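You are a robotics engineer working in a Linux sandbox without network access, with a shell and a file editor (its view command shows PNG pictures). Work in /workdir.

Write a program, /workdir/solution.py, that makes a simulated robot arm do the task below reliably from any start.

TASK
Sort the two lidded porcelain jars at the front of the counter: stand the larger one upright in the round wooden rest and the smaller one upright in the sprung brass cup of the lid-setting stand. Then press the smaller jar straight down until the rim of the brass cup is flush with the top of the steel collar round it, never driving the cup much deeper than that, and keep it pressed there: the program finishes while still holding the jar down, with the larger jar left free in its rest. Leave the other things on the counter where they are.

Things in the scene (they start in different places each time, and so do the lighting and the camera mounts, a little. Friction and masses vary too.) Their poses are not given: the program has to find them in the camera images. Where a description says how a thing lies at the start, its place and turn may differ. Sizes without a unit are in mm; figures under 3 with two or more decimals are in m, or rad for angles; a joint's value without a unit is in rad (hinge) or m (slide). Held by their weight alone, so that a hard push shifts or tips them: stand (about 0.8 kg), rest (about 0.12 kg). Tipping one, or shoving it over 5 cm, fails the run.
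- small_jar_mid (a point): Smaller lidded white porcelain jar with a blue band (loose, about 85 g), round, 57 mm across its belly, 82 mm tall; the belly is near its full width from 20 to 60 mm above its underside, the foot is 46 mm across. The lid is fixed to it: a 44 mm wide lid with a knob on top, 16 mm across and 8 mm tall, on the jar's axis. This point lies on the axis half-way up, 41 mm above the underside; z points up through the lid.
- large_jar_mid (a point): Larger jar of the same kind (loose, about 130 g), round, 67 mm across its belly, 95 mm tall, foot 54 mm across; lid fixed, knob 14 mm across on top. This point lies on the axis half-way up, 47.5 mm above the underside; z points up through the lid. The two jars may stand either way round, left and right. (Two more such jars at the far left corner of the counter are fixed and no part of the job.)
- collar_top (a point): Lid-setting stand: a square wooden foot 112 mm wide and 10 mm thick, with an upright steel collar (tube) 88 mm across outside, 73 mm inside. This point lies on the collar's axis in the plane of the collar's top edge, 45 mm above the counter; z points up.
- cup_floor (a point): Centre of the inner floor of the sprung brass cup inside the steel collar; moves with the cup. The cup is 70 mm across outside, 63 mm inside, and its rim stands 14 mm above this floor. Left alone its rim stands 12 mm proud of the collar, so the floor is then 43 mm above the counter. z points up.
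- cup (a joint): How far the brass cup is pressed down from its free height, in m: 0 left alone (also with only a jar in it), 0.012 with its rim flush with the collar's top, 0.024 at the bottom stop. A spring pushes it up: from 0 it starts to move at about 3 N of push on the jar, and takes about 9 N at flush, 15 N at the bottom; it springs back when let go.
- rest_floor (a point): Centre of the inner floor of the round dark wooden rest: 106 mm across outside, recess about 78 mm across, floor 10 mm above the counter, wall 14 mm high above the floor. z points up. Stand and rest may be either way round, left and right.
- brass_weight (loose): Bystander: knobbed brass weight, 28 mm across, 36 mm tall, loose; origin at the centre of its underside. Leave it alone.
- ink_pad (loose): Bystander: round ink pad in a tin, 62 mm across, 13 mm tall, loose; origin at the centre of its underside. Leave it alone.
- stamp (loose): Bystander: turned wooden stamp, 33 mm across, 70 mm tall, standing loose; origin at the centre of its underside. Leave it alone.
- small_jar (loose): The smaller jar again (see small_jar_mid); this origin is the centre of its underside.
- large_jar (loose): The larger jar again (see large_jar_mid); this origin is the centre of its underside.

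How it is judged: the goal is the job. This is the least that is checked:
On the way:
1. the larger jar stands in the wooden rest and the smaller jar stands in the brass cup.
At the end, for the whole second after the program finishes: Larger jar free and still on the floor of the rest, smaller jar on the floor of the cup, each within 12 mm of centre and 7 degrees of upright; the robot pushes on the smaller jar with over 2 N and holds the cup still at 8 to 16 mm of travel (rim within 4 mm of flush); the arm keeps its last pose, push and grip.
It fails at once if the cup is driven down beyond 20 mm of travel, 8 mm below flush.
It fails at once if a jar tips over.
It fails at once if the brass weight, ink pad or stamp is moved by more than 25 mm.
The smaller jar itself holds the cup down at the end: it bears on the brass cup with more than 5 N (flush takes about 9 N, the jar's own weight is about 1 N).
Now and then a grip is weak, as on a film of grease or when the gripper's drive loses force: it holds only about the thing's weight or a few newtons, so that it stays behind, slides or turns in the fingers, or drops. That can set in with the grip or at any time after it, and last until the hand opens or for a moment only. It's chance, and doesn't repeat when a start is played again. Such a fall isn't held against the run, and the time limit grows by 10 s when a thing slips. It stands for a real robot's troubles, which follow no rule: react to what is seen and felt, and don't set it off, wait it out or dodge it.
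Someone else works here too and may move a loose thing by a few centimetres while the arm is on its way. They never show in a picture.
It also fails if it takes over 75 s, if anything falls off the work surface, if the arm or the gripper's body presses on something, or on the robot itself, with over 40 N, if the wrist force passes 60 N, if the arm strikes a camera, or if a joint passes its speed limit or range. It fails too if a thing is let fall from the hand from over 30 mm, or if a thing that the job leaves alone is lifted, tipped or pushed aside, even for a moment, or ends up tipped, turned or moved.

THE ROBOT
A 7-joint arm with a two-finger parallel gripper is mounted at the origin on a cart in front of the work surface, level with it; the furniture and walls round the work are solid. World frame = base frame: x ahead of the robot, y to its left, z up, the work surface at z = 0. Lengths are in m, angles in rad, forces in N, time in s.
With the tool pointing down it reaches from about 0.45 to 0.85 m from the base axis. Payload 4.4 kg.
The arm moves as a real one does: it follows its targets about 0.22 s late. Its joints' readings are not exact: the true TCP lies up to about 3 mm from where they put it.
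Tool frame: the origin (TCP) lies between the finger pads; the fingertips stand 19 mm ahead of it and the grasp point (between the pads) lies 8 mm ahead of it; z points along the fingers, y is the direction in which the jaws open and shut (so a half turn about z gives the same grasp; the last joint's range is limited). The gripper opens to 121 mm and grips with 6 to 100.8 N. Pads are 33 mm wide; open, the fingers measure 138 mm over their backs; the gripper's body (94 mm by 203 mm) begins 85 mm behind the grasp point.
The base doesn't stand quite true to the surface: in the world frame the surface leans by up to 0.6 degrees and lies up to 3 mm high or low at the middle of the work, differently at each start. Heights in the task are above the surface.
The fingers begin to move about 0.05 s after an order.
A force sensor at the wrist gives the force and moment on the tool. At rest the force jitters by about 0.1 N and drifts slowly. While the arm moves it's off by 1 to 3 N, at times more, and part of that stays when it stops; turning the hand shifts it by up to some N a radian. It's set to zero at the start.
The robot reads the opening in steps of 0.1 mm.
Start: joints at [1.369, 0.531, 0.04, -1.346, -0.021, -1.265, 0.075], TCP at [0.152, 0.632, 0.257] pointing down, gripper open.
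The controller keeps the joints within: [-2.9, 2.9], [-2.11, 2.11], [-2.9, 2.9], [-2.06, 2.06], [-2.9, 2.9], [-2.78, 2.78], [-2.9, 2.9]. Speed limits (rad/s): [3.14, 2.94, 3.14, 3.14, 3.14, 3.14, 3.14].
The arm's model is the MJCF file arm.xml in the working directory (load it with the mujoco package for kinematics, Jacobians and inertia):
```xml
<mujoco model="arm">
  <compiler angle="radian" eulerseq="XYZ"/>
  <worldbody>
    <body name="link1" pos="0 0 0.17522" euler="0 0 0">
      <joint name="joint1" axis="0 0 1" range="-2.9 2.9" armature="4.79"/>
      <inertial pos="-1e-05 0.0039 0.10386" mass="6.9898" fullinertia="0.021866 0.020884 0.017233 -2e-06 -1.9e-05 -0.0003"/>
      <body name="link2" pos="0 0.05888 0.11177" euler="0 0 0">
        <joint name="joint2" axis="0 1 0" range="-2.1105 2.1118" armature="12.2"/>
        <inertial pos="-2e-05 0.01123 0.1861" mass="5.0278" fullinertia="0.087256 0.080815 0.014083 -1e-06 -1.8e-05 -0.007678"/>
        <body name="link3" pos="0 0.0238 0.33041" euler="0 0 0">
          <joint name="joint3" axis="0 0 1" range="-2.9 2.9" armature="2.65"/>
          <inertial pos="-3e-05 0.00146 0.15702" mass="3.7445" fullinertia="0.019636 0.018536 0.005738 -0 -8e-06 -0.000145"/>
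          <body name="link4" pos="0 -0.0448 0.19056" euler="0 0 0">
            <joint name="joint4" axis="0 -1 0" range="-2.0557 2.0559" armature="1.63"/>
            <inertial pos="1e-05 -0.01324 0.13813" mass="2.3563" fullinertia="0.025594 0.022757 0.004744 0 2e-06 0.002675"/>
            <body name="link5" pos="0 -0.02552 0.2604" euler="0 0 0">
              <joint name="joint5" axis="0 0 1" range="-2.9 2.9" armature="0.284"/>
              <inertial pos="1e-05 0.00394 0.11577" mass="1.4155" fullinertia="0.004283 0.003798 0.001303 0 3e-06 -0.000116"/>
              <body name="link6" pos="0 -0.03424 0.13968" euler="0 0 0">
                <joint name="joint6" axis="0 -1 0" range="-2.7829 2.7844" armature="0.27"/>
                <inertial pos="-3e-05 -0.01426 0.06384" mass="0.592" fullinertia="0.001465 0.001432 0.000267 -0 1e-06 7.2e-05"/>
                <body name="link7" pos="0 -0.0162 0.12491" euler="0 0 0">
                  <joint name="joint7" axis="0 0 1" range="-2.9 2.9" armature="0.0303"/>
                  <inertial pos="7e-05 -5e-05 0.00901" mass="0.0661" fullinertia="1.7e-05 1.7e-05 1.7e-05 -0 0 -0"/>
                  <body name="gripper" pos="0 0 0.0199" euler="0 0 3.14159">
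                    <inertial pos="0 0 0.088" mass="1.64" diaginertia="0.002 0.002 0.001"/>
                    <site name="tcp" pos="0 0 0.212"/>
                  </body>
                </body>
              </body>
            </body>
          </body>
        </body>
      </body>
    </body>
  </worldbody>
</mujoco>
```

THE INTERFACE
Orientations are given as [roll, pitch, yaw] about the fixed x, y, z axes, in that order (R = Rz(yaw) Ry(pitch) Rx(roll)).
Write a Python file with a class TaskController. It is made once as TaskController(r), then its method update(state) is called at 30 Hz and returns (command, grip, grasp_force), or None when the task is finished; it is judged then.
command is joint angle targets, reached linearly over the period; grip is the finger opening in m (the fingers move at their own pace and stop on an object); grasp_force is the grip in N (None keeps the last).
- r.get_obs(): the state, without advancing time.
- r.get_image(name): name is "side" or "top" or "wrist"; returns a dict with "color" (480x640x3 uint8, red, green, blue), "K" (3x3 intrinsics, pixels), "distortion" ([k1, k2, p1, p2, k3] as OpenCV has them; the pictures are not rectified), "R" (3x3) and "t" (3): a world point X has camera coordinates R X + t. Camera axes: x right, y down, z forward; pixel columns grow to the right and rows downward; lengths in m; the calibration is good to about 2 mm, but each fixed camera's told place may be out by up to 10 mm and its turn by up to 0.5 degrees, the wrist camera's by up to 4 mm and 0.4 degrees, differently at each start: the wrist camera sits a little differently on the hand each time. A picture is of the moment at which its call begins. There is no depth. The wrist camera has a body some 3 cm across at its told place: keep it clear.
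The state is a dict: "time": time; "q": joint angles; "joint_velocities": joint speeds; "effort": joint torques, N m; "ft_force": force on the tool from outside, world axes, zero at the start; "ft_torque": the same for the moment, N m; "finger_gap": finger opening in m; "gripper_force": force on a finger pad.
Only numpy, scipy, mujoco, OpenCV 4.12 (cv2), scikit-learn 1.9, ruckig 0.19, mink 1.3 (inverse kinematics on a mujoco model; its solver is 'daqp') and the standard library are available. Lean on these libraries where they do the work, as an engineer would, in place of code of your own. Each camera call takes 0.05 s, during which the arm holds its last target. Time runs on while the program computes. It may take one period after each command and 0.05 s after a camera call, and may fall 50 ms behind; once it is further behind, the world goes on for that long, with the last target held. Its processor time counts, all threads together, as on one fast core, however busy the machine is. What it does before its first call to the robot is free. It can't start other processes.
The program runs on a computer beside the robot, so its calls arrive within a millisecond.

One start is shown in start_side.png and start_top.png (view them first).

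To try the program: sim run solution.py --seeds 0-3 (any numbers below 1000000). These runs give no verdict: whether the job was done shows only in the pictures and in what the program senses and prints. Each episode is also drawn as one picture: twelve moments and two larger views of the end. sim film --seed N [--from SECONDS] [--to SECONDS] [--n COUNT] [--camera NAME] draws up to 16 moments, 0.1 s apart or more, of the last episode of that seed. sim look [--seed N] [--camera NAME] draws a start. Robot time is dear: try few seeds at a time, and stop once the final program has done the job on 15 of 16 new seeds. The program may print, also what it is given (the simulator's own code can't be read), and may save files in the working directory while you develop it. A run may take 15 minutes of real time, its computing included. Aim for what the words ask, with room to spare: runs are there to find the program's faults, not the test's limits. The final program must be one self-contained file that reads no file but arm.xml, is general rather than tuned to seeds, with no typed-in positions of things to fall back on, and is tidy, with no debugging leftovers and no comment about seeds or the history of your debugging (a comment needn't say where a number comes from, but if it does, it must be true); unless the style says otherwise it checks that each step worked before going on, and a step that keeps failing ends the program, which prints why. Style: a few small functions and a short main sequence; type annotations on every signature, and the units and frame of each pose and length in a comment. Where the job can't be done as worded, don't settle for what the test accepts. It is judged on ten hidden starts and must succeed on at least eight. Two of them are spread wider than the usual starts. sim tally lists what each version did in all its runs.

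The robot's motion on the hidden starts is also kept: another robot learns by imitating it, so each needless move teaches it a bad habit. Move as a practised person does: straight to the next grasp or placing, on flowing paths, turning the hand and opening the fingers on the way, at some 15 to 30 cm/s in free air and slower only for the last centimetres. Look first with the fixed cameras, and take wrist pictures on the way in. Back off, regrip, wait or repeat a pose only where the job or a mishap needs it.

View /workdir/start_side.png

View /workdir/start_top.png

```bash
cd /workdir; ls -la; cat arm.xml | head -5; sim --help; nproc; python --version
```

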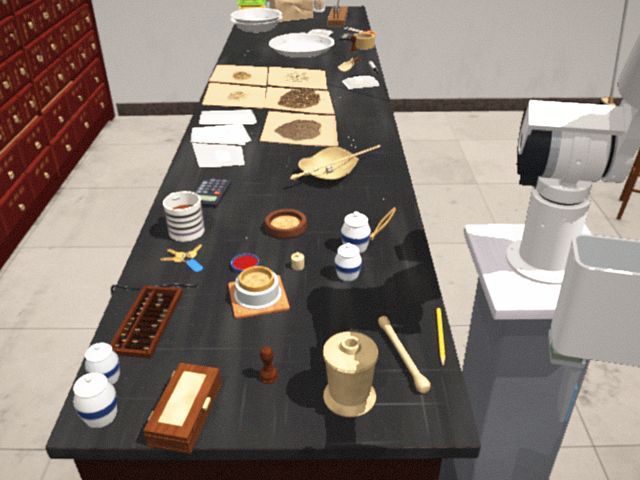

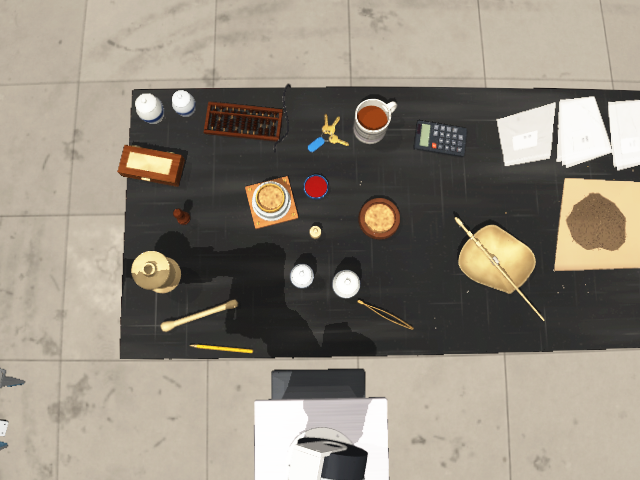

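```text
total 876
drwxr-xr-x  3 agent agent   4096 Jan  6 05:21 .
drwxr-xr-x 23 root  root    4096 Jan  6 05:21 ..
-rw-r--r--  1 agent agent   2417 Jan  1  1970 arm.xml
drwxr-xr-x  2 agent agent   4096 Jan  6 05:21 pics
-rw-r--r--  1 agent agent 535967 Jan  1  1970 start_side.png
-rw-r--r--  1 agent agent 340808 Jan  1  1970 start_top.png
<mujoco model="arm">
  <compiler angle="radian" eulerseq="XYZ"/>
  <worldbody>
    <body name="link1" pos="0 0 0.17522" euler="0 0 0">
      <joint name="joint1" axis="0 0 1" range="-2.9 2.9" armature="4.79"/>
usage: sim [-h] {run,look,film,tally} ...

positional arguments:
  {run,look,film,tally}

options:
  -h, --help            show this help message and exit
4
Python 3.13.15
```

```bash
cd /workdir; for c in run look film tally; do sim $c --help; done; ls pics; sim look --seed 1; sim look --seed 2 --camera wrist; ls pics
```

```text
usage: sim run [-h] [--seeds SEEDS] [--film] program

positional arguments:
  program

options:
  -h, --help     show this help message and exit
  --seeds SEEDS
  --film
usage: sim look [-h] [--seed SEED] [--camera CAMERA]

options:
  -h, --help       show this help message and exit
  --seed SEED
  --camera CAMERA
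usage: sim film [-h] [--seed SEED] [--from START] [--to STOP] [--n N]
                [--camera CAMERA]

options:
  -h, --help       show this help message and exit
  --seed SEED
  --from START
  --to STOP
  --n N
  --camera CAMERA
usage: sim tally [-h] [program]

positional arguments:
  program

options:
  -h, --help  show this help message and exit
picture: /workdir/pics/look_1.png
picture: /workdir/pics/look_2.png
look_1.png
look_2.png
```

```bash
cd /workdir; mkdir -p dev data; cat > dev/cap.py <<'E'
import numpy as np, pickle, os, glob
class TaskController:
    def __init__(s, r):
        s.r=r
        d={n:r.get_image(n) for n in ("top","side","wrist")}
        d['obs']=r.get_obs()
        k=len(glob.glob('data/cap_*.pkl'))
        import time
        pickle.dump(d,open('data/cap_%d.pkl'%time.time_ns(),'wb'))
        if k==0:
            for n in ("top","side","wrist"): print(n,{a:b for a,b in d[n].items() if a!='color'}, -np.array(d[n]['R']).T@d[n]['t'])
            print(d['obs'])
    def update(s, st): return None
E
time sim run dev/cap.py --seeds 0-11; ls data pics
```

View /workdir/pics/look_1.png

View /workdir/pics/look_2.png

```text
seed 0: ran (1.45 s)
  peaks (forces smoothed over 0.04 s; joint_speed as a share of its limit): {'wrist_N': 0.03, 'joint_speed': 0.0}
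seed 1: ran (1.45 s)
  peaks (forces smoothed over 0.04 s; joint_speed as a share of its limit): {'wrist_N': 0.04, 'joint_speed': 0.0}
seed 2: ran (1.45 s)
  peaks (forces smoothed over 0.04 s; joint_speed as a share of its limit): {'wrist_N': 0.03, 'joint_speed': 0.0}
  printed:
    top {'K': array([[549.89209246,   0.        , 326.37175971],
           [  0.        , 549.89209246, 240.64160062],
           [  0.        ,   0.        ,   1.        ]]), 'distortion': array([-0.09401056,  0.        ,  0.        ,  0.        ,  0.        ]), 'R': array([[-0.02977825, -0.99944258, -0.01509231],
           [-0.98869514,  0.03167115, -0.14655668],
           [ 0.14695298,  0.01055749, -0.98908714]]), 't': array([0.02128024, 0.51732452, 1.32486949])} [ 0.31741641 -0.00910318  1.3865499 ]
    side {'K': array([[602.97092666,   0.        , 315.60357049],
           [  0.        , 602.97092666, 240.01675245],
           [  0.        ,   0.        ,   1.        ]]), 'distortion': array([-0.04691646,  0.        ,  0.        ,  0.        ,  0.        ]), 'R': array([[-0.99969352,  0.00201016, -0.02467447],
           [ 0.02153183,  0.56245641, -0.82654653],
           [ 0.01221683, -0.8268245 , -0.56232731]]), 't': array([0.53785973, 0.03145661, 1.3572882 ])} [0.52043581 1.10346498 0.80251198]
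    wrist {'K': array([[530.15773126,   0.        , 319.74820099],
           [  0.        , 530.15773126, 239.68035209],
           [  0.        ,   0.        ,   1.        ]]), 'distortion': array([-0.04185653,  0.        ,  0.        ,  0.        ,  0.        ]), 'R': array([[ 9.72321343e-01, -2.33647057e-01,  5.08708319e-04],
           [-2.28930137e-01, -9.52252079e-01,  2.02007351e-01],
           [-4.67140045e-02, -1.96532518e-01, -9.79383873e-01]]), 't': array([9.27257769e-06, 6.10489004e-01, 5.85038365e-01])} [0.1670798  0.69632065 0.44965387]
    {'time': 0.15, 'q': array([ 1.36930459,  0.53189425,  0.04037058, -1.34581745, -0.02127631,
           -1.26500728,  0.07539789]), 'joint_velocities': array([ 0.001992  , -0.00138213,  0.00247277, -0.00163025, -0.00062884,
            0.00334706,  0.00356275]), 'effort': array([ 5.36168016e-02, -4.67585025e+01, -2.20904197e+00,  1.80859182e+01,
           -1.03232264e+00, -5.20445572e-02, -2.08729875e-05]), 'ft_force': array([-0.05564267,  0.00588497,  0.02468381]), 'ft_torque': array([ 0.00809313, -0.00506731, -0.01045284]), 'gripper_force': 0.0, 'finger_gap': 0.12115500000000001}
seed 3: ran (1.45 s)
  peaks (forces smoothed over 0.04 s; joint_speed as a share of its limit): {'wrist_N': 0.06, 'joint_speed': 0.0}
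seed 4: ran (1.45 s)
  peaks (forces smoothed over 0.04 s; joint_speed as a share of its limit): {'wrist_N': 0.03, 'joint_speed': 0.0}
seed 5: ran (1.45 s)
  peaks (forces smoothed over 0.04 s; joint_speed as a share of its limit): {'wrist_N': 0.03, 'joint_speed': 0.0}
seed 6: ran (1.45 s)
  peaks (forces smoothed over 0.04 s; joint_speed as a share of its limit): {'wrist_N': 0.04, 'joint_speed': 0.0}
seed 7: ran (1.45 s)
  peaks (forces smoothed over 0.04 s; joint_speed as a share of its limit): {'wrist_N': 0.03, 'joint_speed': 0.0}
seed 8: ran (1.45 s)
  peaks (forces smoothed over 0.04 s; joint_speed as a share of its limit): {'wrist_N': 0.02, 'joint_speed': 0.0}
seed 9: ran (1.45 s)
  peaks (forces smoothed over 0.04 s; joint_speed as a share of its limit): {'wrist_N': 0.03, 'joint_speed': 0.0}
seed 10: ran (1.45 s)
  peaks (forces smoothed over 0.04 s; joint_speed as a share of its limit): {'wrist_N': 0.02, 'joint_speed': 0.0}
seed 11: ran (1.45 s)
  peaks (forces smoothed over 0.04 s; joint_speed as a share of its limit): {'wrist_N': 0.05, 'joint_speed': 0.0}
12 run
data:
cap_1799212970599761451.pkl
cap_1799212971356923971.pkl
cap_1799212971844789974.pkl
cap_1799212972213064156.pkl
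cap_1799212977299694094.pkl
cap_1799212978730103214.pkl
cap_1799212979076406781.pkl
cap_1799212979533395114.pkl
cap_1799212984257428228.pkl
cap_1799212985160157179.pkl
cap_1799212985465324438.pkl
cap_1799212985704237430.pkl

pics:
look_1.png
look_2.png

real	0m20.482s
user	0m0.039s
sys	0m0.004s
```

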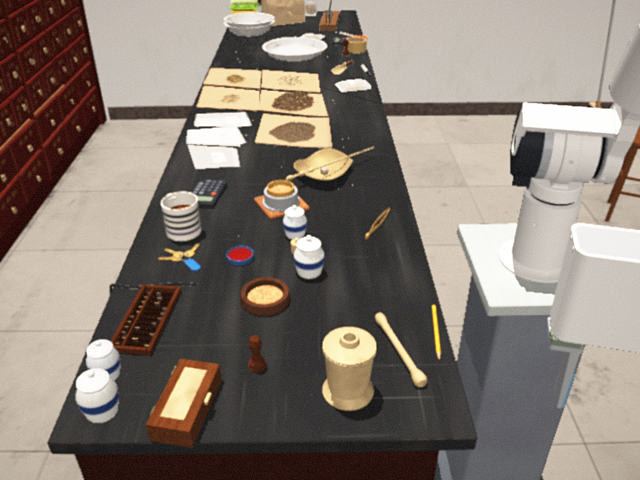

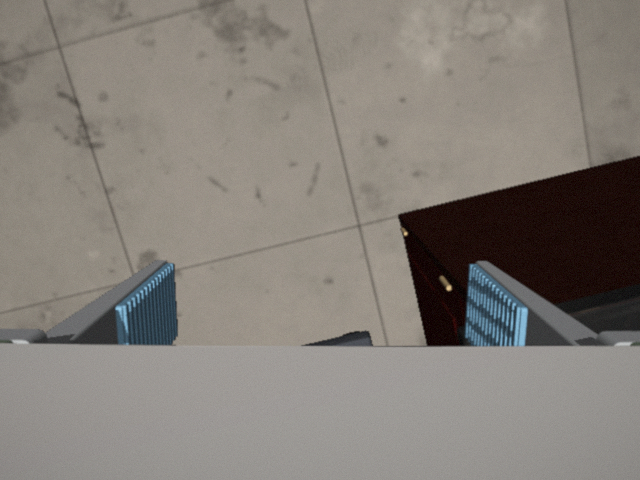

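```bash
cd /workdir; cat > dev/v.py <<'E'
import numpy as np, pickle, glob, cv2, mujoco
fs=sorted(glob.glob('data/cap_*.pkl'))
T=[];S=[]
m=mujoco.MjModel.from_xml_path('arm.xml');d=mujoco.MjData(m)
np.set_printoptions(precision=4,suppress=True)
for f in fs:
    D=pickle.load(open(f,'rb'))
    T.append(cv2.resize(D['top']['color'][140:340,180:460],None,fx=1.8,fy=1.8,interpolation=cv2.INTER_CUBIC))
    S.append(cv2.resize(D['side']['color'][150:350,160:440],None,fx=1.8,fy=1.8,interpolation=cv2.INTER_CUBIC))
    d.qpos[:]=D['obs']['q'];mujoco.mj_kinematics(m,d)
    R=d.site_xmat[0].reshape(3,3);p=d.site_xpos[0]
    w=D['wrist'];c=-w['R'].T@w['t']
    print(R.T@(c-p),(R.T@w['R'].T).ravel(),w['K'][0,0],-D['top']['R'].T@D['top']['t'])
print(R,p)
for n,L in(('T',T),('S',S)):
    cv2.imwrite(f'pics/{n}.png',np.vstack([np.hstack(L[i:i+4]) for i in range(0,12,4)])[...,::-1])
E
python dev/v.py
```

View /workdir/pics/T.png

View /workdir/pics/S.png

```text
[ 0.066  -0.0001 -0.1927] [-0.0002 -0.9795 -0.2013  1.     -0.0003  0.0006 -0.0006 -0.2013  0.9795] 530.1577312637409 [ 0.3174 -0.0091  1.3865]
[ 0.066  -0.0001 -0.1927] [-0.0001 -0.9795 -0.2013  1.     -0.0003  0.0006 -0.0006 -0.2013  0.9795] 530.1577312637409 [0.3413 0.0107 1.3556]
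[ 0.066  -0.0001 -0.1927] [-0.0001 -0.9795 -0.2013  1.     -0.0003  0.0006 -0.0006 -0.2013  0.9795] 530.1577312637409 [0.3355 0.0115 1.3646]
[ 0.066  -0.0001 -0.1927] [-0.0001 -0.9795 -0.2013  1.     -0.0003  0.0006 -0.0007 -0.2013  0.9795] 530.1577312637409 [ 0.3209 -0.0036  1.3774]
[ 0.066  -0.0001 -0.1927] [-0.0001 -0.9795 -0.2013  1.     -0.0003  0.0006 -0.0006 -0.2013  0.9795] 530.1577312637409 [0.341  0.01   1.3531]
[ 0.066  -0.0001 -0.1927] [-0.0001 -0.9795 -0.2013  1.     -0.0003  0.0006 -0.0006 -0.2013  0.9795] 530.1577312637409 [ 0.309  -0.0048  1.3794]
[ 0.066  -0.0001 -0.1927] [-0.0001 -0.9795 -0.2013  1.     -0.0003  0.0006 -0.0007 -0.2013  0.9795] 530.1577312637409 [ 0.3247 -0.0131  1.3878]
[ 0.066  -0.0001 -0.1927] [-0.0001 -0.9795 -0.2013  1.     -0.0003  0.0006 -0.0006 -0.2013  0.9795] 530.1577312637409 [0.3241 0.0058 1.3525]
[ 0.066  -0.0001 -0.1927] [-0.0001 -0.9795 -0.2013  1.     -0.0003  0.0006 -0.0006 -0.2013  0.9795] 530.1577312637409 [0.3123 0.0127 1.3765]
[ 0.066  -0.0001 -0.1927] [-0.0001 -0.9795 -0.2013  1.     -0.0003  0.0006 -0.0006 -0.2013  0.9795] 530.1577312637409 [ 0.3311 -0.0043  1.3882]
[ 0.066  -0.0001 -0.1927] [-0.0001 -0.9795 -0.2013  1.     -0.0003  0.0006 -0.0007 -0.2013  0.9795] 530.1577312637409 [0.3022 0.0099 1.3502]
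[ 0.066  -0.0001 -0.1927] [-0.0001 -0.9795 -0.2013  1.     -0.0003  0.0006 -0.0007 -0.2013  0.9795] 530.1577312637409 [0.3182 0.0094 1.3806]
[[ 0.2335  0.9724 -0.0003]
 [ 0.9724 -0.2335 -0.0006]
 [-0.0007 -0.0001 -1.    ]] [0.1517 0.6317 0.2572]
```

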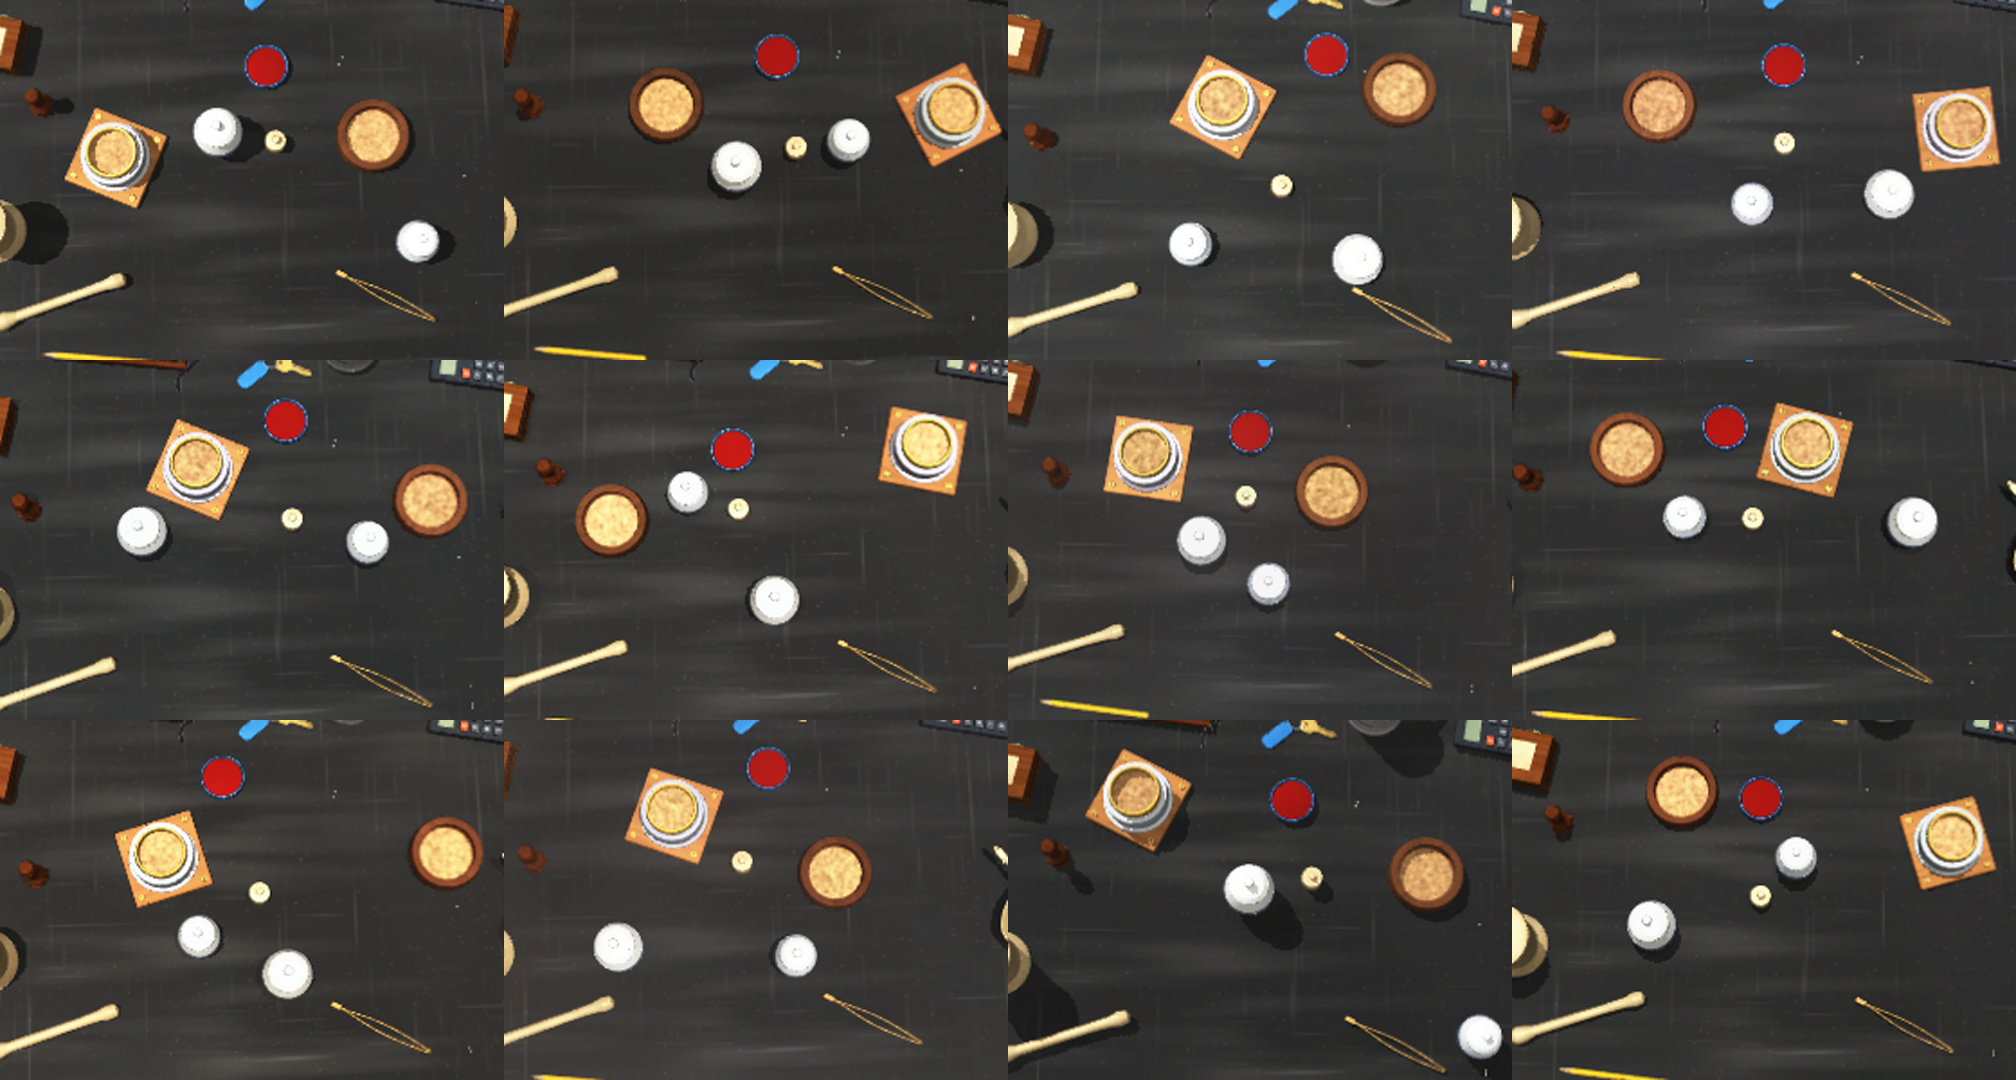

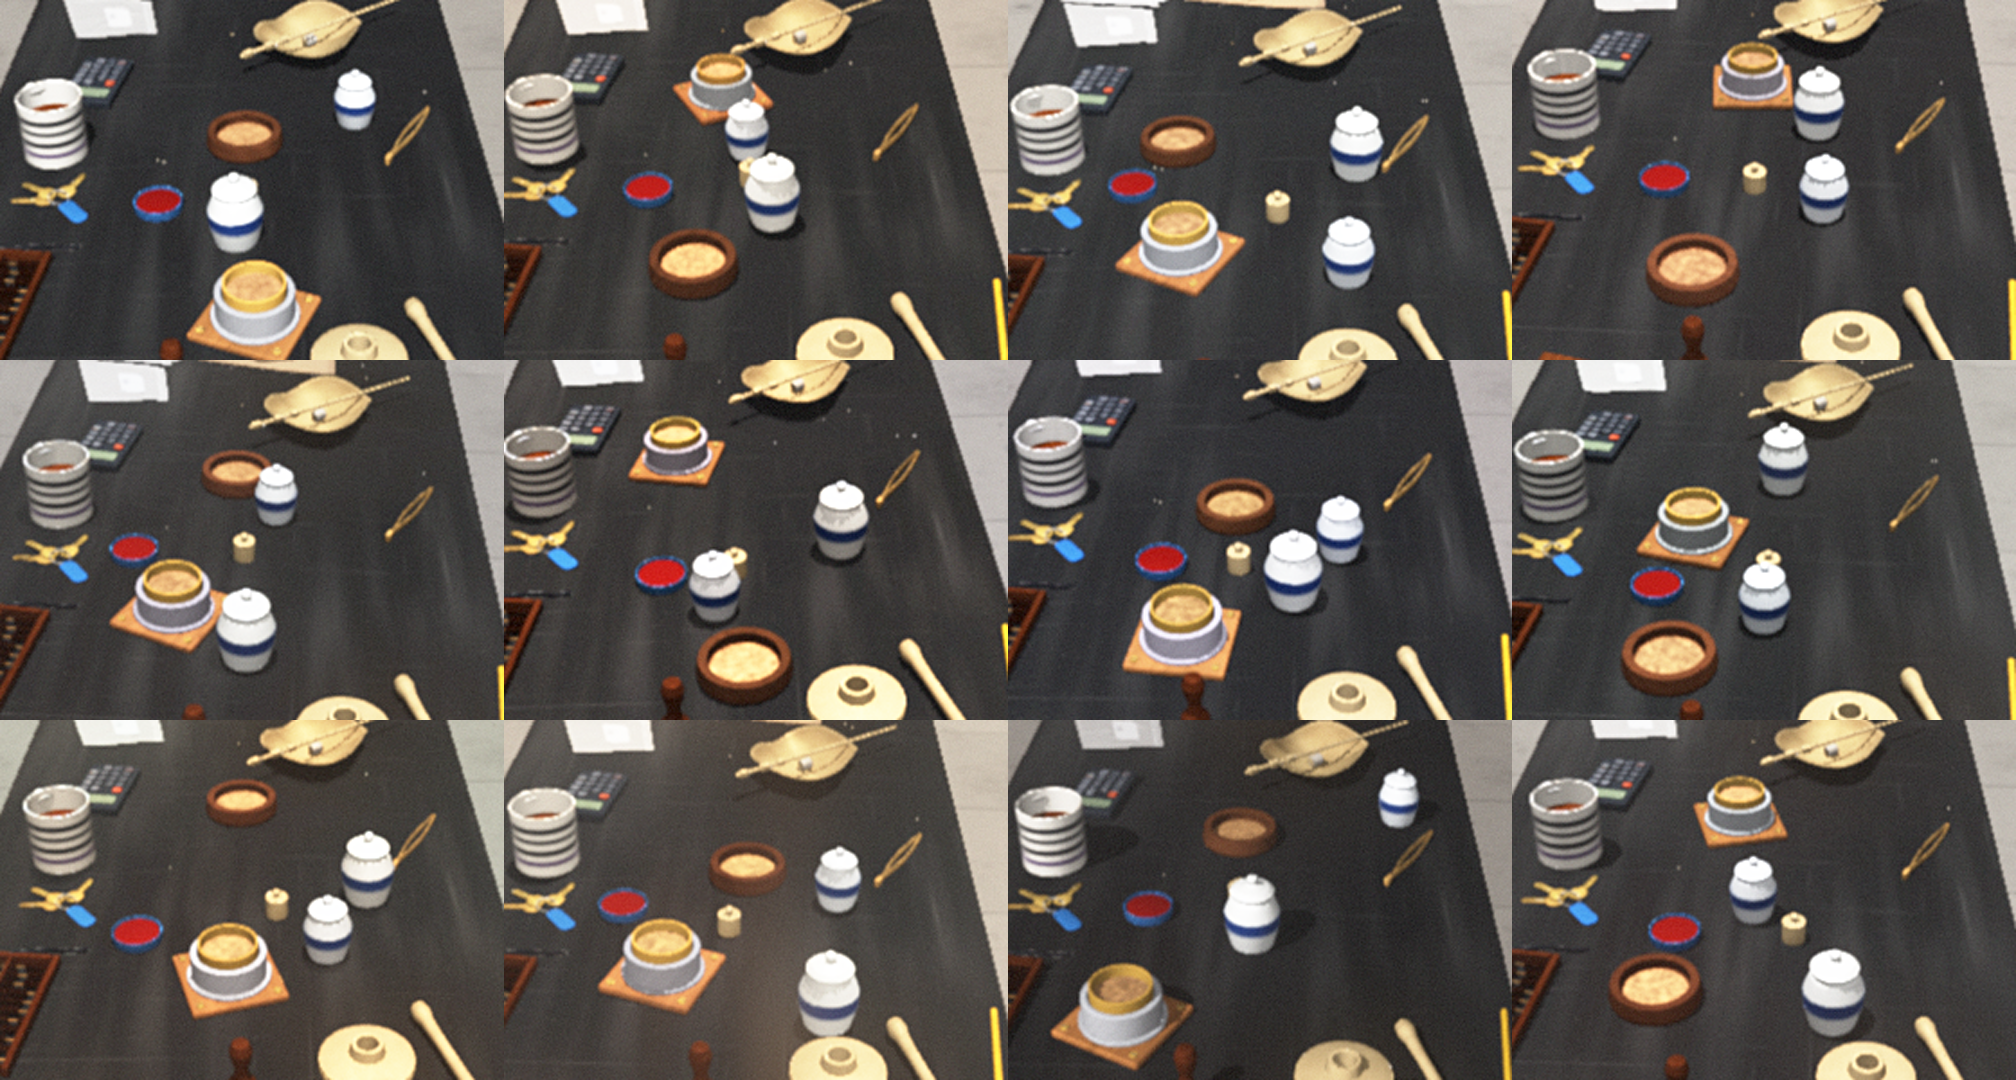

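```bash
cd /workdir; cat > dev/v2.py <<'E'
import numpy as np, pickle, glob, cv2
np.set_printoptions(precision=3,suppress=True,linewidth=200)
def ortho(im,z,x0=.3,x1=1.0,y0=-.5,y1=.55,s=.002):
    xs=np.arange(x1,x0,-s);ys=np.arange(y1,y0,-s)
    X,Y=np.meshgrid(xs,ys,indexing='ij')
    P=np.stack([X,Y,np.full_like(X,z)],-1).reshape(-1,3)
    uv=cv2.projectPoints(P,cv2.Rodrigues(im['R'])[0],im['t'],im['K'],im['distortion'])[0].reshape(*X.shape,2).astype('f')
    return cv2.remap(im['color'],uv,None,cv2.INTER_LINEAR),X,Y
for i,f in enumerate(sorted(glob.glob('data/cap_*.pkl'))):
    D=pickle.load(open(f,'rb'))
    o,X,Y=ortho(D['top'],.05)
    if i==10: cv2.imwrite('pics/o.png',cv2.resize(o[...,::-1],None,fx=2,fy=2))
    m=(o.min(2)>130).astype('u1'); m=cv2.morphologyEx(m,cv2.MORPH_OPEN,np.ones((9,9)))
    n,l,st,c=cv2.connectedComponentsWithStats(m)
    out=[]
    for k in range(1,n):
        x,y=X[l==k].mean(),Y[l==k].mean()
        if .35<x<.8 and abs(y)<.36: out.append([x,y,np.hypot(x,y),2*np.sqrt(st[k,4]/np.pi)*2, *o[l==k].mean(0)])
    print(i,np.array(out))
E
python dev/v2.py
```

View /workdir/pics/o.png

```text
0 [[  0.588   0.07    0.592  64.308 228.185 228.134 225.048]
 [  0.428  -0.2     0.472  54.863 234.616 235.67  235.384]]
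1 [[  0.778  -0.256   0.819  20.311 178.827 193.16  148.469]
 [  0.548  -0.105   0.558  53.879 222.291 222.46  218.472]
 [  0.515   0.046   0.517  64.545 226.62  225.496 218.219]]
2 [[  0.796  -0.273   0.842  35.825 187.25  204.413 167.242]
 [  0.448   0.126   0.465  56.057 230.689 232.332 232.783]
 [  0.427  -0.097   0.438  66.258 239.115 239.625 237.945]]
3 [[  0.796  -0.28    0.844  33.701 180.206 197.004 162.74 ]
 [  0.491  -0.152   0.514  65.173 234.071 234.327 233.108]
 [  0.48    0.034   0.481  55.555 228.908 230.493 232.533]]
4 [[  0.783  -0.269   0.828  36.038 190.769 209.318 170.145]
 [  0.551   0.159   0.573  65.329 226.401 227.615 225.319]
 [  0.56   -0.042   0.562  24.411 243.453 240.145 199.043]
 [  0.525  -0.141   0.544  54.584 227.441 229.691 230.103]]
5 [[  0.786  -0.271   0.831  35.825 197.56  211.04  168.325]
 [  0.649  -0.222   0.686  49.081 251.336 230.922 153.049]
 [  0.59    0.109   0.6    55.048 228.987 229.04  228.178]
 [  0.554   0.215   0.595  59.751 251.217 229.292 152.201]
 [  0.566   0.04    0.567  24.411 244.368 240.513 200.521]
 [  0.439  -0.006   0.439  64.387 229.986 229.145 225.655]]
6 [[  0.797  -0.275   0.843  37.628 180.871 199.14  164.91 ]
 [  0.507   0.09    0.515  64.977 220.411 220.328 220.222]
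 [  0.449  -0.003   0.449  54.444 218.478 219.608 222.077]]
7 [[  0.542   0.103   0.552  55.094 223.674 225.374 226.24 ]
 [  0.532  -0.203   0.569  65.485 224.08  224.588 222.601]
 [  0.539   0.011   0.539  22.568 243.77  235.33  190.85 ]]
8 [[  0.794  -0.277   0.841  36.668 196.519 207.591 160.398]
 [  0.594  -0.27    0.653  33.927 250.319 224.544 142.761]
 [  0.535  -0.003   0.535  22.568 246.31  243.55  200.01 ]
 [  0.478   0.081   0.485  54.816 229.878 229.38  226.573]
 [  0.423  -0.037   0.425  64.387 234.571 233.248 227.566]]
9 [[  0.79   -0.267   0.834  35.034 178.34  192.739 155.207]
 [  0.457   0.191   0.495  65.95  234.076 232.956 229.458]
 [  0.438  -0.051   0.441  55.141 228.136 228.157 227.869]]
10 [[  0.771  -0.269   0.817  27.269 166.76  183.082 147.911]
 [  0.543   0.04    0.544  62.623 222.186 222.312 219.903]]
11 [[  0.588  -0.005   0.588  53.357 218.764 220.036 219.927]
 [  0.494   0.192   0.53   62.623 222.848 222.982 220.153]]
```

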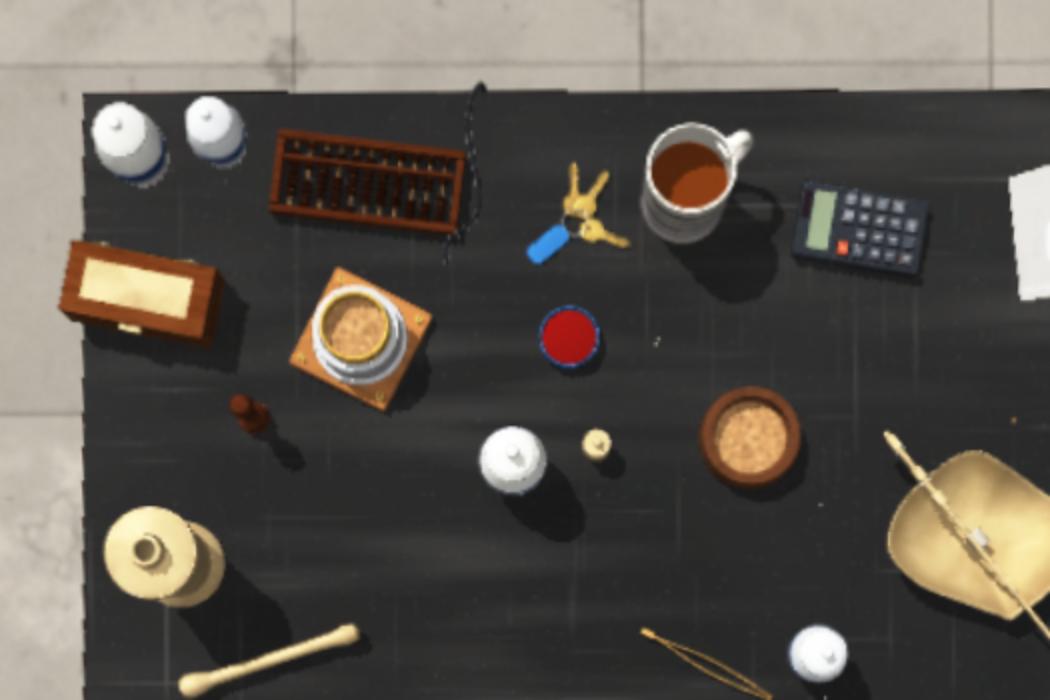

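```bash
cd /workdir; cat > dev/reach.py <<'E'
import numpy as np, mujoco
from scipy.optimize import minimize
np.set_printoptions(precision=3,suppress=True,linewidth=200)
m=mujoco.MjModel.from_xml_path('arm.xml');d=mujoco.MjData(m)
def fk(q):
    d.qpos[:]=q;mujoco.mj_kinematics(m,d);return d.site_xpos[0].copy(),d.site_xmat[0].reshape(3,3).copy()
for z in(.055,.15):
  for j3 in np.arange(-1.6,1.61,.2):
    def Q(x): return np.array([x[0],x[1],j3,-2.0,x[2],x[3],0])
    def con(x):
        p,R=fk(Q(x));return [p[1],p[2]-z,R[0,2],R[1,2]]
    r=minimize(lambda x:0.,[0,.6,0,-.6],constraints={'type':'eq','fun':con},method='SLSQP')
    p,R=fk(Q(r.x));print(z,Q(r.x),p,np.arctan2(R[1,0],R[0,0]).round(2),d.xpos[4])
E
python dev/reach.py
```

```text
0.055 [-0.651 -7.279 -1.6   -2.    24.085  4.964  0.   ] [-0.489 -0.     0.055] -1.87 [-0.316  0.347  0.533]
0.055 [ 0.759  1.232 -1.4   -2.     1.323 -1.283  0.   ] [ 0.392 -0.     0.055] -1.18 [0.294 0.382 0.502]
0.055 [ 0.753  1.033 -1.2   -2.     1.173 -1.052  0.   ] [ 0.396 -0.     0.055] -1.04 [0.265 0.34  0.59 ]
0.055 [ 0.703  0.867 -1.    -2.     0.994 -0.871  0.   ] [ 0.405 -0.     0.055] -0.87 [0.246 0.285 0.653]
0.055 [ 0.616  0.74  -0.8   -2.     0.794 -0.746  0.   ] [ 0.417 -0.     0.055] -0.68 [0.238 0.231 0.693]
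0.055 [ 0.503  0.649 -0.6   -2.     0.584 -0.668  0.   ] [0.434 0.    0.055] -0.47 [0.236 0.182 0.717]
0.055 [ 0.371  0.587 -0.4   -2.     0.377 -0.626  0.   ] [0.453 0.    0.055] -0.28 [0.24  0.138 0.73 ]
0.055 [ 0.227  0.546 -0.2   -2.     0.181 -0.612  0.   ] [0.473 0.    0.055] -0.09 [0.248 0.097 0.737]
0.055 [ 0.077  0.524 -0.    -2.    -0.    -0.617  0.   ] [ 0.494 -0.     0.055] 0.08 [0.257 0.058 0.738]
0.055 [-0.074  0.517  0.2   -2.    -0.165 -0.639  0.   ] [0.514 0.    0.055] 0.23 [0.268 0.019 0.735]
0.055 [-0.223  0.526  0.4   -2.    -0.318 -0.676  0.   ] [0.533 0.    0.055] 0.38 [ 0.279 -0.021  0.729]
0.055 [-0.368  0.549  0.6   -2.    -0.459 -0.728  0.   ] [ 0.551 -0.     0.055] 0.51 [ 0.29  -0.063  0.718]
0.055 [-0.505  0.591  0.8   -2.    -0.593 -0.797  0.   ] [ 0.567 -0.     0.055] 0.64 [ 0.302 -0.108  0.702]
0.055 [-0.631  0.656  1.    -2.    -0.722 -0.89   0.   ] [0.58  0.    0.055] 0.77 [ 0.315 -0.158  0.677]
0.055 [-0.74   0.75   1.2   -2.    -0.846 -1.013  0.   ] [0.591 0.    0.055] 0.88 [ 0.33  -0.211  0.64 ]
0.055 [-0.827  0.88   1.4   -2.    -0.966 -1.176  0.   ] [0.6   0.    0.055] 0.99 [ 0.346 -0.266  0.585]
0.055 [-22.875   7.333   1.6    -2.     49.186  11.181   0.   ] [-0.605 -0.     0.055] -2.06 [-0.366  0.313  0.508]
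0.15 [  3.958   7.429  -1.6    -2.    -61.662  -1.423   0.   ] [-0.355 -0.     0.15 ] 1.98 [-0.251 -0.39   0.543]
0.15 [ 25.876 -17.926  -1.4    -2.     16.719  -5.096   0.   ] [ 0.444 -0.     0.15 ] 2.05 [0.235 0.318 0.637]
0.15 [ 0.871  0.73  -1.2   -2.     0.823 -1.012  0.   ] [ 0.366 -0.     0.15 ] -0.74 [0.153 0.285 0.703]
0.15 [ 0.808  0.585 -1.    -2.     0.632 -0.904  0.   ] [ 0.378 -0.     0.15 ] -0.53 [0.135 0.225 0.742]
0.15 [ 0.698  0.482 -0.8   -2.     0.46  -0.847  0.   ] [ 0.392 -0.     0.15 ] -0.36 [0.13  0.177 0.763]
0.15 [ 0.56   0.414 -0.6   -2.     0.316 -0.819  0.   ] [0.408 0.    0.15 ] -0.22 [0.134 0.138 0.774]
0.15 [ 0.406  0.369 -0.4   -2.     0.195 -0.809  0.   ] [0.425 0.    0.15 ] -0.1 [0.141 0.106 0.779]
0.15 [ 0.245  0.34  -0.2   -2.     0.092 -0.81   0.   ] [ 0.442 -0.     0.15 ] -0.01 [0.151 0.078 0.781]
0.15 [ 0.083  0.325 -0.    -2.     0.    -0.817  0.   ] [0.459 0.    0.15 ] 0.08 [0.163 0.052 0.781]
0.15 [-0.078  0.32   0.2   -2.    -0.085 -0.829  0.   ] [0.477 0.    0.15 ] 0.17 [0.175 0.025 0.779]
0.15 [-0.235  0.326  0.4   -2.    -0.167 -0.847  0.   ] [0.494 0.    0.15 ] 0.26 [ 0.188 -0.002  0.775]
0.15 [-0.387  0.342  0.6   -2.    -0.25  -0.871  0.   ] [ 0.511 -0.     0.15 ] 0.35 [ 0.201 -0.033  0.769]
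0.15 [-0.531  0.372  0.8   -2.    -0.338 -0.905  0.   ] [0.526 0.    0.15 ] 0.45 [ 0.215 -0.067  0.761]
0.15 [-0.665  0.419  1.    -2.    -0.434 -0.952  0.   ] [0.54 0.   0.15] 0.56 [ 0.23  -0.106  0.748]
0.15 [-0.785  0.49   1.2   -2.    -0.54  -1.021  0.   ] [0.553 0.    0.15 ] 0.67 [ 0.247 -0.152  0.727]
0.15 [-0.883  0.596  1.4   -2.    -0.66  -1.125  0.   ] [0.563 0.    0.15 ] 0.81 [ 0.267 -0.206  0.693]
0.15 [ 1089.062 -1513.502     1.6      -2.     1277.841   843.226     0.   ] [-0.493 -0.     0.15 ] 0.82 [-0.259  0.299  0.639]
```

```bash
cd /workdir; cat > dev/explore.py <<'E'
import numpy as np, pickle, time, cv2, mujoco, mink
from scipy.spatial.transform import Rotation as Rot
def ortho(im,z,x0,x1,y0,y1,s):
    X,Y=np.meshgrid(np.arange(x0,x1,s),np.arange(y0,y1,s),indexing='ij')
    P=np.stack([X,Y,np.full_like(X,z)],-1)@im['R'].T+im['t']
    n=P[...,:2]/P[...,2:]; n=n*(1+im['distortion'][0]*(n**2).sum(-1,keepdims=True))
    uv=(n*im['K'][0,0]+im['K'][:2,2]).astype('f')
    return cv2.remap(im['color'],uv,None,cv2.INTER_LINEAR).astype('f'),X,Y
def ring(a,b,s):
    g=np.arange(-30,31)*s; r=np.hypot(*np.meshgrid(g,g)); k=((r>=a)&(r<=b)).astype('f'); return k/k.sum()
class TaskController:
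    def __init__(s,r):
        s.r=r; s.m=mujoco.MjModel.from_xml_path('arm.xml'); s.c=mink.Configuration(s.m)
        s.ft=mink.FrameTask('tcp','site',1.,.3); s.pt=mink.PostureTask(s.m,[0,0,.01,0,0,0,0]); s.pt.set_target(np.array([0,0,-.6,0,0,0,0.]))
        s.lim=[mink.ConfigurationLimit(s.m)]
        s.st=r.get_obs(); s.c.update(s.st['q']); s.log=[]; s.pics=[]; s.grip=.121; s.g=s.main()
    def ik(s,p,j3):
        s.pt.set_target(np.array([0,0,j3,0,0,0,0.]))
        R=Rot.from_euler('xyz',[np.pi,0,p[3]]).as_matrix()
        s.ft.set_target(mink.SE3.from_rotation_and_translation(mink.SO3.from_matrix(R),np.array([p[0]*np.cos(p[1]),p[0]*np.sin(p[1]),p[2]])))
        for _ in range(3): s.c.integrate_inplace(mink.solve_ik(s.c,[s.ft,s.pt],1.,'daqp',1e-8,limits=s.lim),1.)
        return s.c.q.copy()
    def go(s,xy,z,yaw,T,pics=0):
        a=s.p; b=np.array([np.hypot(*xy),np.arctan2(xy[1],xy[0]),z,yaw,-.6]); t0=s.st['time'];k=0
        while True:
            u=min(1,(s.st['time']+1/30-t0)/T); s.p=a+(b-a)*u**3*(10-15*u+6*u*u)
            yield s.ik(s.p,s.p[4]); k+=1
            if pics and k%pics==0: s.snap()
            if u>=1:return
    def wait(s,T):
        for _ in range(int(T*30)): yield s.c.q.copy()
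    def snap(s,n='wrist'):
        o=s.r.get_obs(); im=s.r.get_image(n); im['obs']=o; im['name']=n; s.pics.append(im); return im
    def main(s):
        T=s.c.get_transform_frame_to_world('tcp','site'); p=T.translation();R=T.rotation().as_matrix()
        s.p=np.array([np.hypot(*p[:2]),np.arctan2(p[1],p[0]),p[2],np.arctan2(R[1,0],R[0,0]),s.st['q'][2]])
        top=s.snap('top'); o,X,Y=ortho(top,.045,.3,.75,-.35,.35,.002)
        F=lambda m,a,b:cv2.filter2D(m.astype('f'),-1,ring(a,b,.002))
        white=(o.min(2)>120)&(o.min(2)>.85*o.max(2)); warm=(o[...,0]>110)&(o[...,0]>1.3*o[...,2]); brown=(o[...,0]<130)&(o[...,0]>1.5*o[...,1])
        am=lambda sc:np.array([X.ravel()[sc.argmax()],Y.ravel()[sc.argmax()]])
        big=am(F(white,0,.032)); stand=am(F(warm,0,.03)*F(white,.037,.043)); rest=am(F(warm,0,.035)*F(brown,.042,.05))
        sc=F(white,0,.027); sc[np.hypot(X-big[0],Y-big[1])<.05]=0; small=am(sc)
        print(big,small,stand,rest)
        yield from s.go(big,.2,0,3,10); yield from s.wait(.5); s.snap()
        yield from s.go(big,.125,0,.7); yield from s.wait(.5); s.snap()
        yield from s.go(rest,.125,0,1.2); yield from s.wait(.5); s.snap()
        yield from s.go(stand,.125,0,1.5); yield from s.wait(.5); s.snap()
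        yield from s.go(small,.125,0,1.2); yield from s.wait(.5); im=s.snap()
        o,X,Y=ortho(im,.045,small[0]-.06,small[0]+.06,small[1]-.06,small[1]+.06,.002)
        small=am(F((o.min(2)>170),0,.03)); print(small)
        yield from s.go(small,.056,0,1.,8); yield from s.wait(.4); s.snap(); s.snap('side')
        s.grip=0; yield from s.wait(1.2); s.snap()
        yield from s.go(small,.17,0,1.); 
        yield from s.go(stand-[.06,0],.17,0,1.5,10); yield from s.wait(.4); s.snap()
        yield from s.go(stand,.135,0,1.); yield from s.wait(.4); s.snap(); s.snap('side'); s.snap('top')
        pickle.dump((s.log,s.pics),open('data/ex_%d.pkl'%time.time_ns(),'wb'))
    def update(s,st):
        s.st=st
        q=next(s.g,None)
        if q is None: return None
        s.log.append((st,q,s.grip)); return q,s.grip,25.
E
sim run dev/explore.py --seeds 3 --film; ls pics
cat > dev/mont.py <<'E'
import numpy as np, pickle, glob, cv2,sys
log,pics=pickle.load(open(sorted(glob.glob('data/ex_*'))[-1],'rb'))
L=[p['color'] for p in pics]; print(len(L))
L=L[-20:]
while len(L)%4: L.append(L[0]*0)
cv2.imwrite('pics/m.png',cv2.resize(np.vstack([np.hstack(L[i:i+4]) for i in range(0,len(L),4)])[...,::-1],None,fx=.8,fy=.8,interpolation=cv2.INTER_AREA))
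E
python dev/mont.py
```

View /workdir/pics/m.png

```text
seed 3: ran (18.78 s)
  peaks (forces smoothed over 0.04 s; joint_speed as a share of its limit): {'wrist_N': 3.01, 'joint_speed': 0.28}; upsets: ['large_jar was moved 25 mm at 2.1 s']
  printed:
    [ 0.492 -0.152] [0.48  0.034] [ 0.586 -0.254] [0.614 0.158]
    [0.48  0.044]
seed 3 drawn, picture: /workdir/pics/film_13_3.png
1 run
S.png
T.png
film_13_3.png
look_1.png
look_2.png
o.png
27
```

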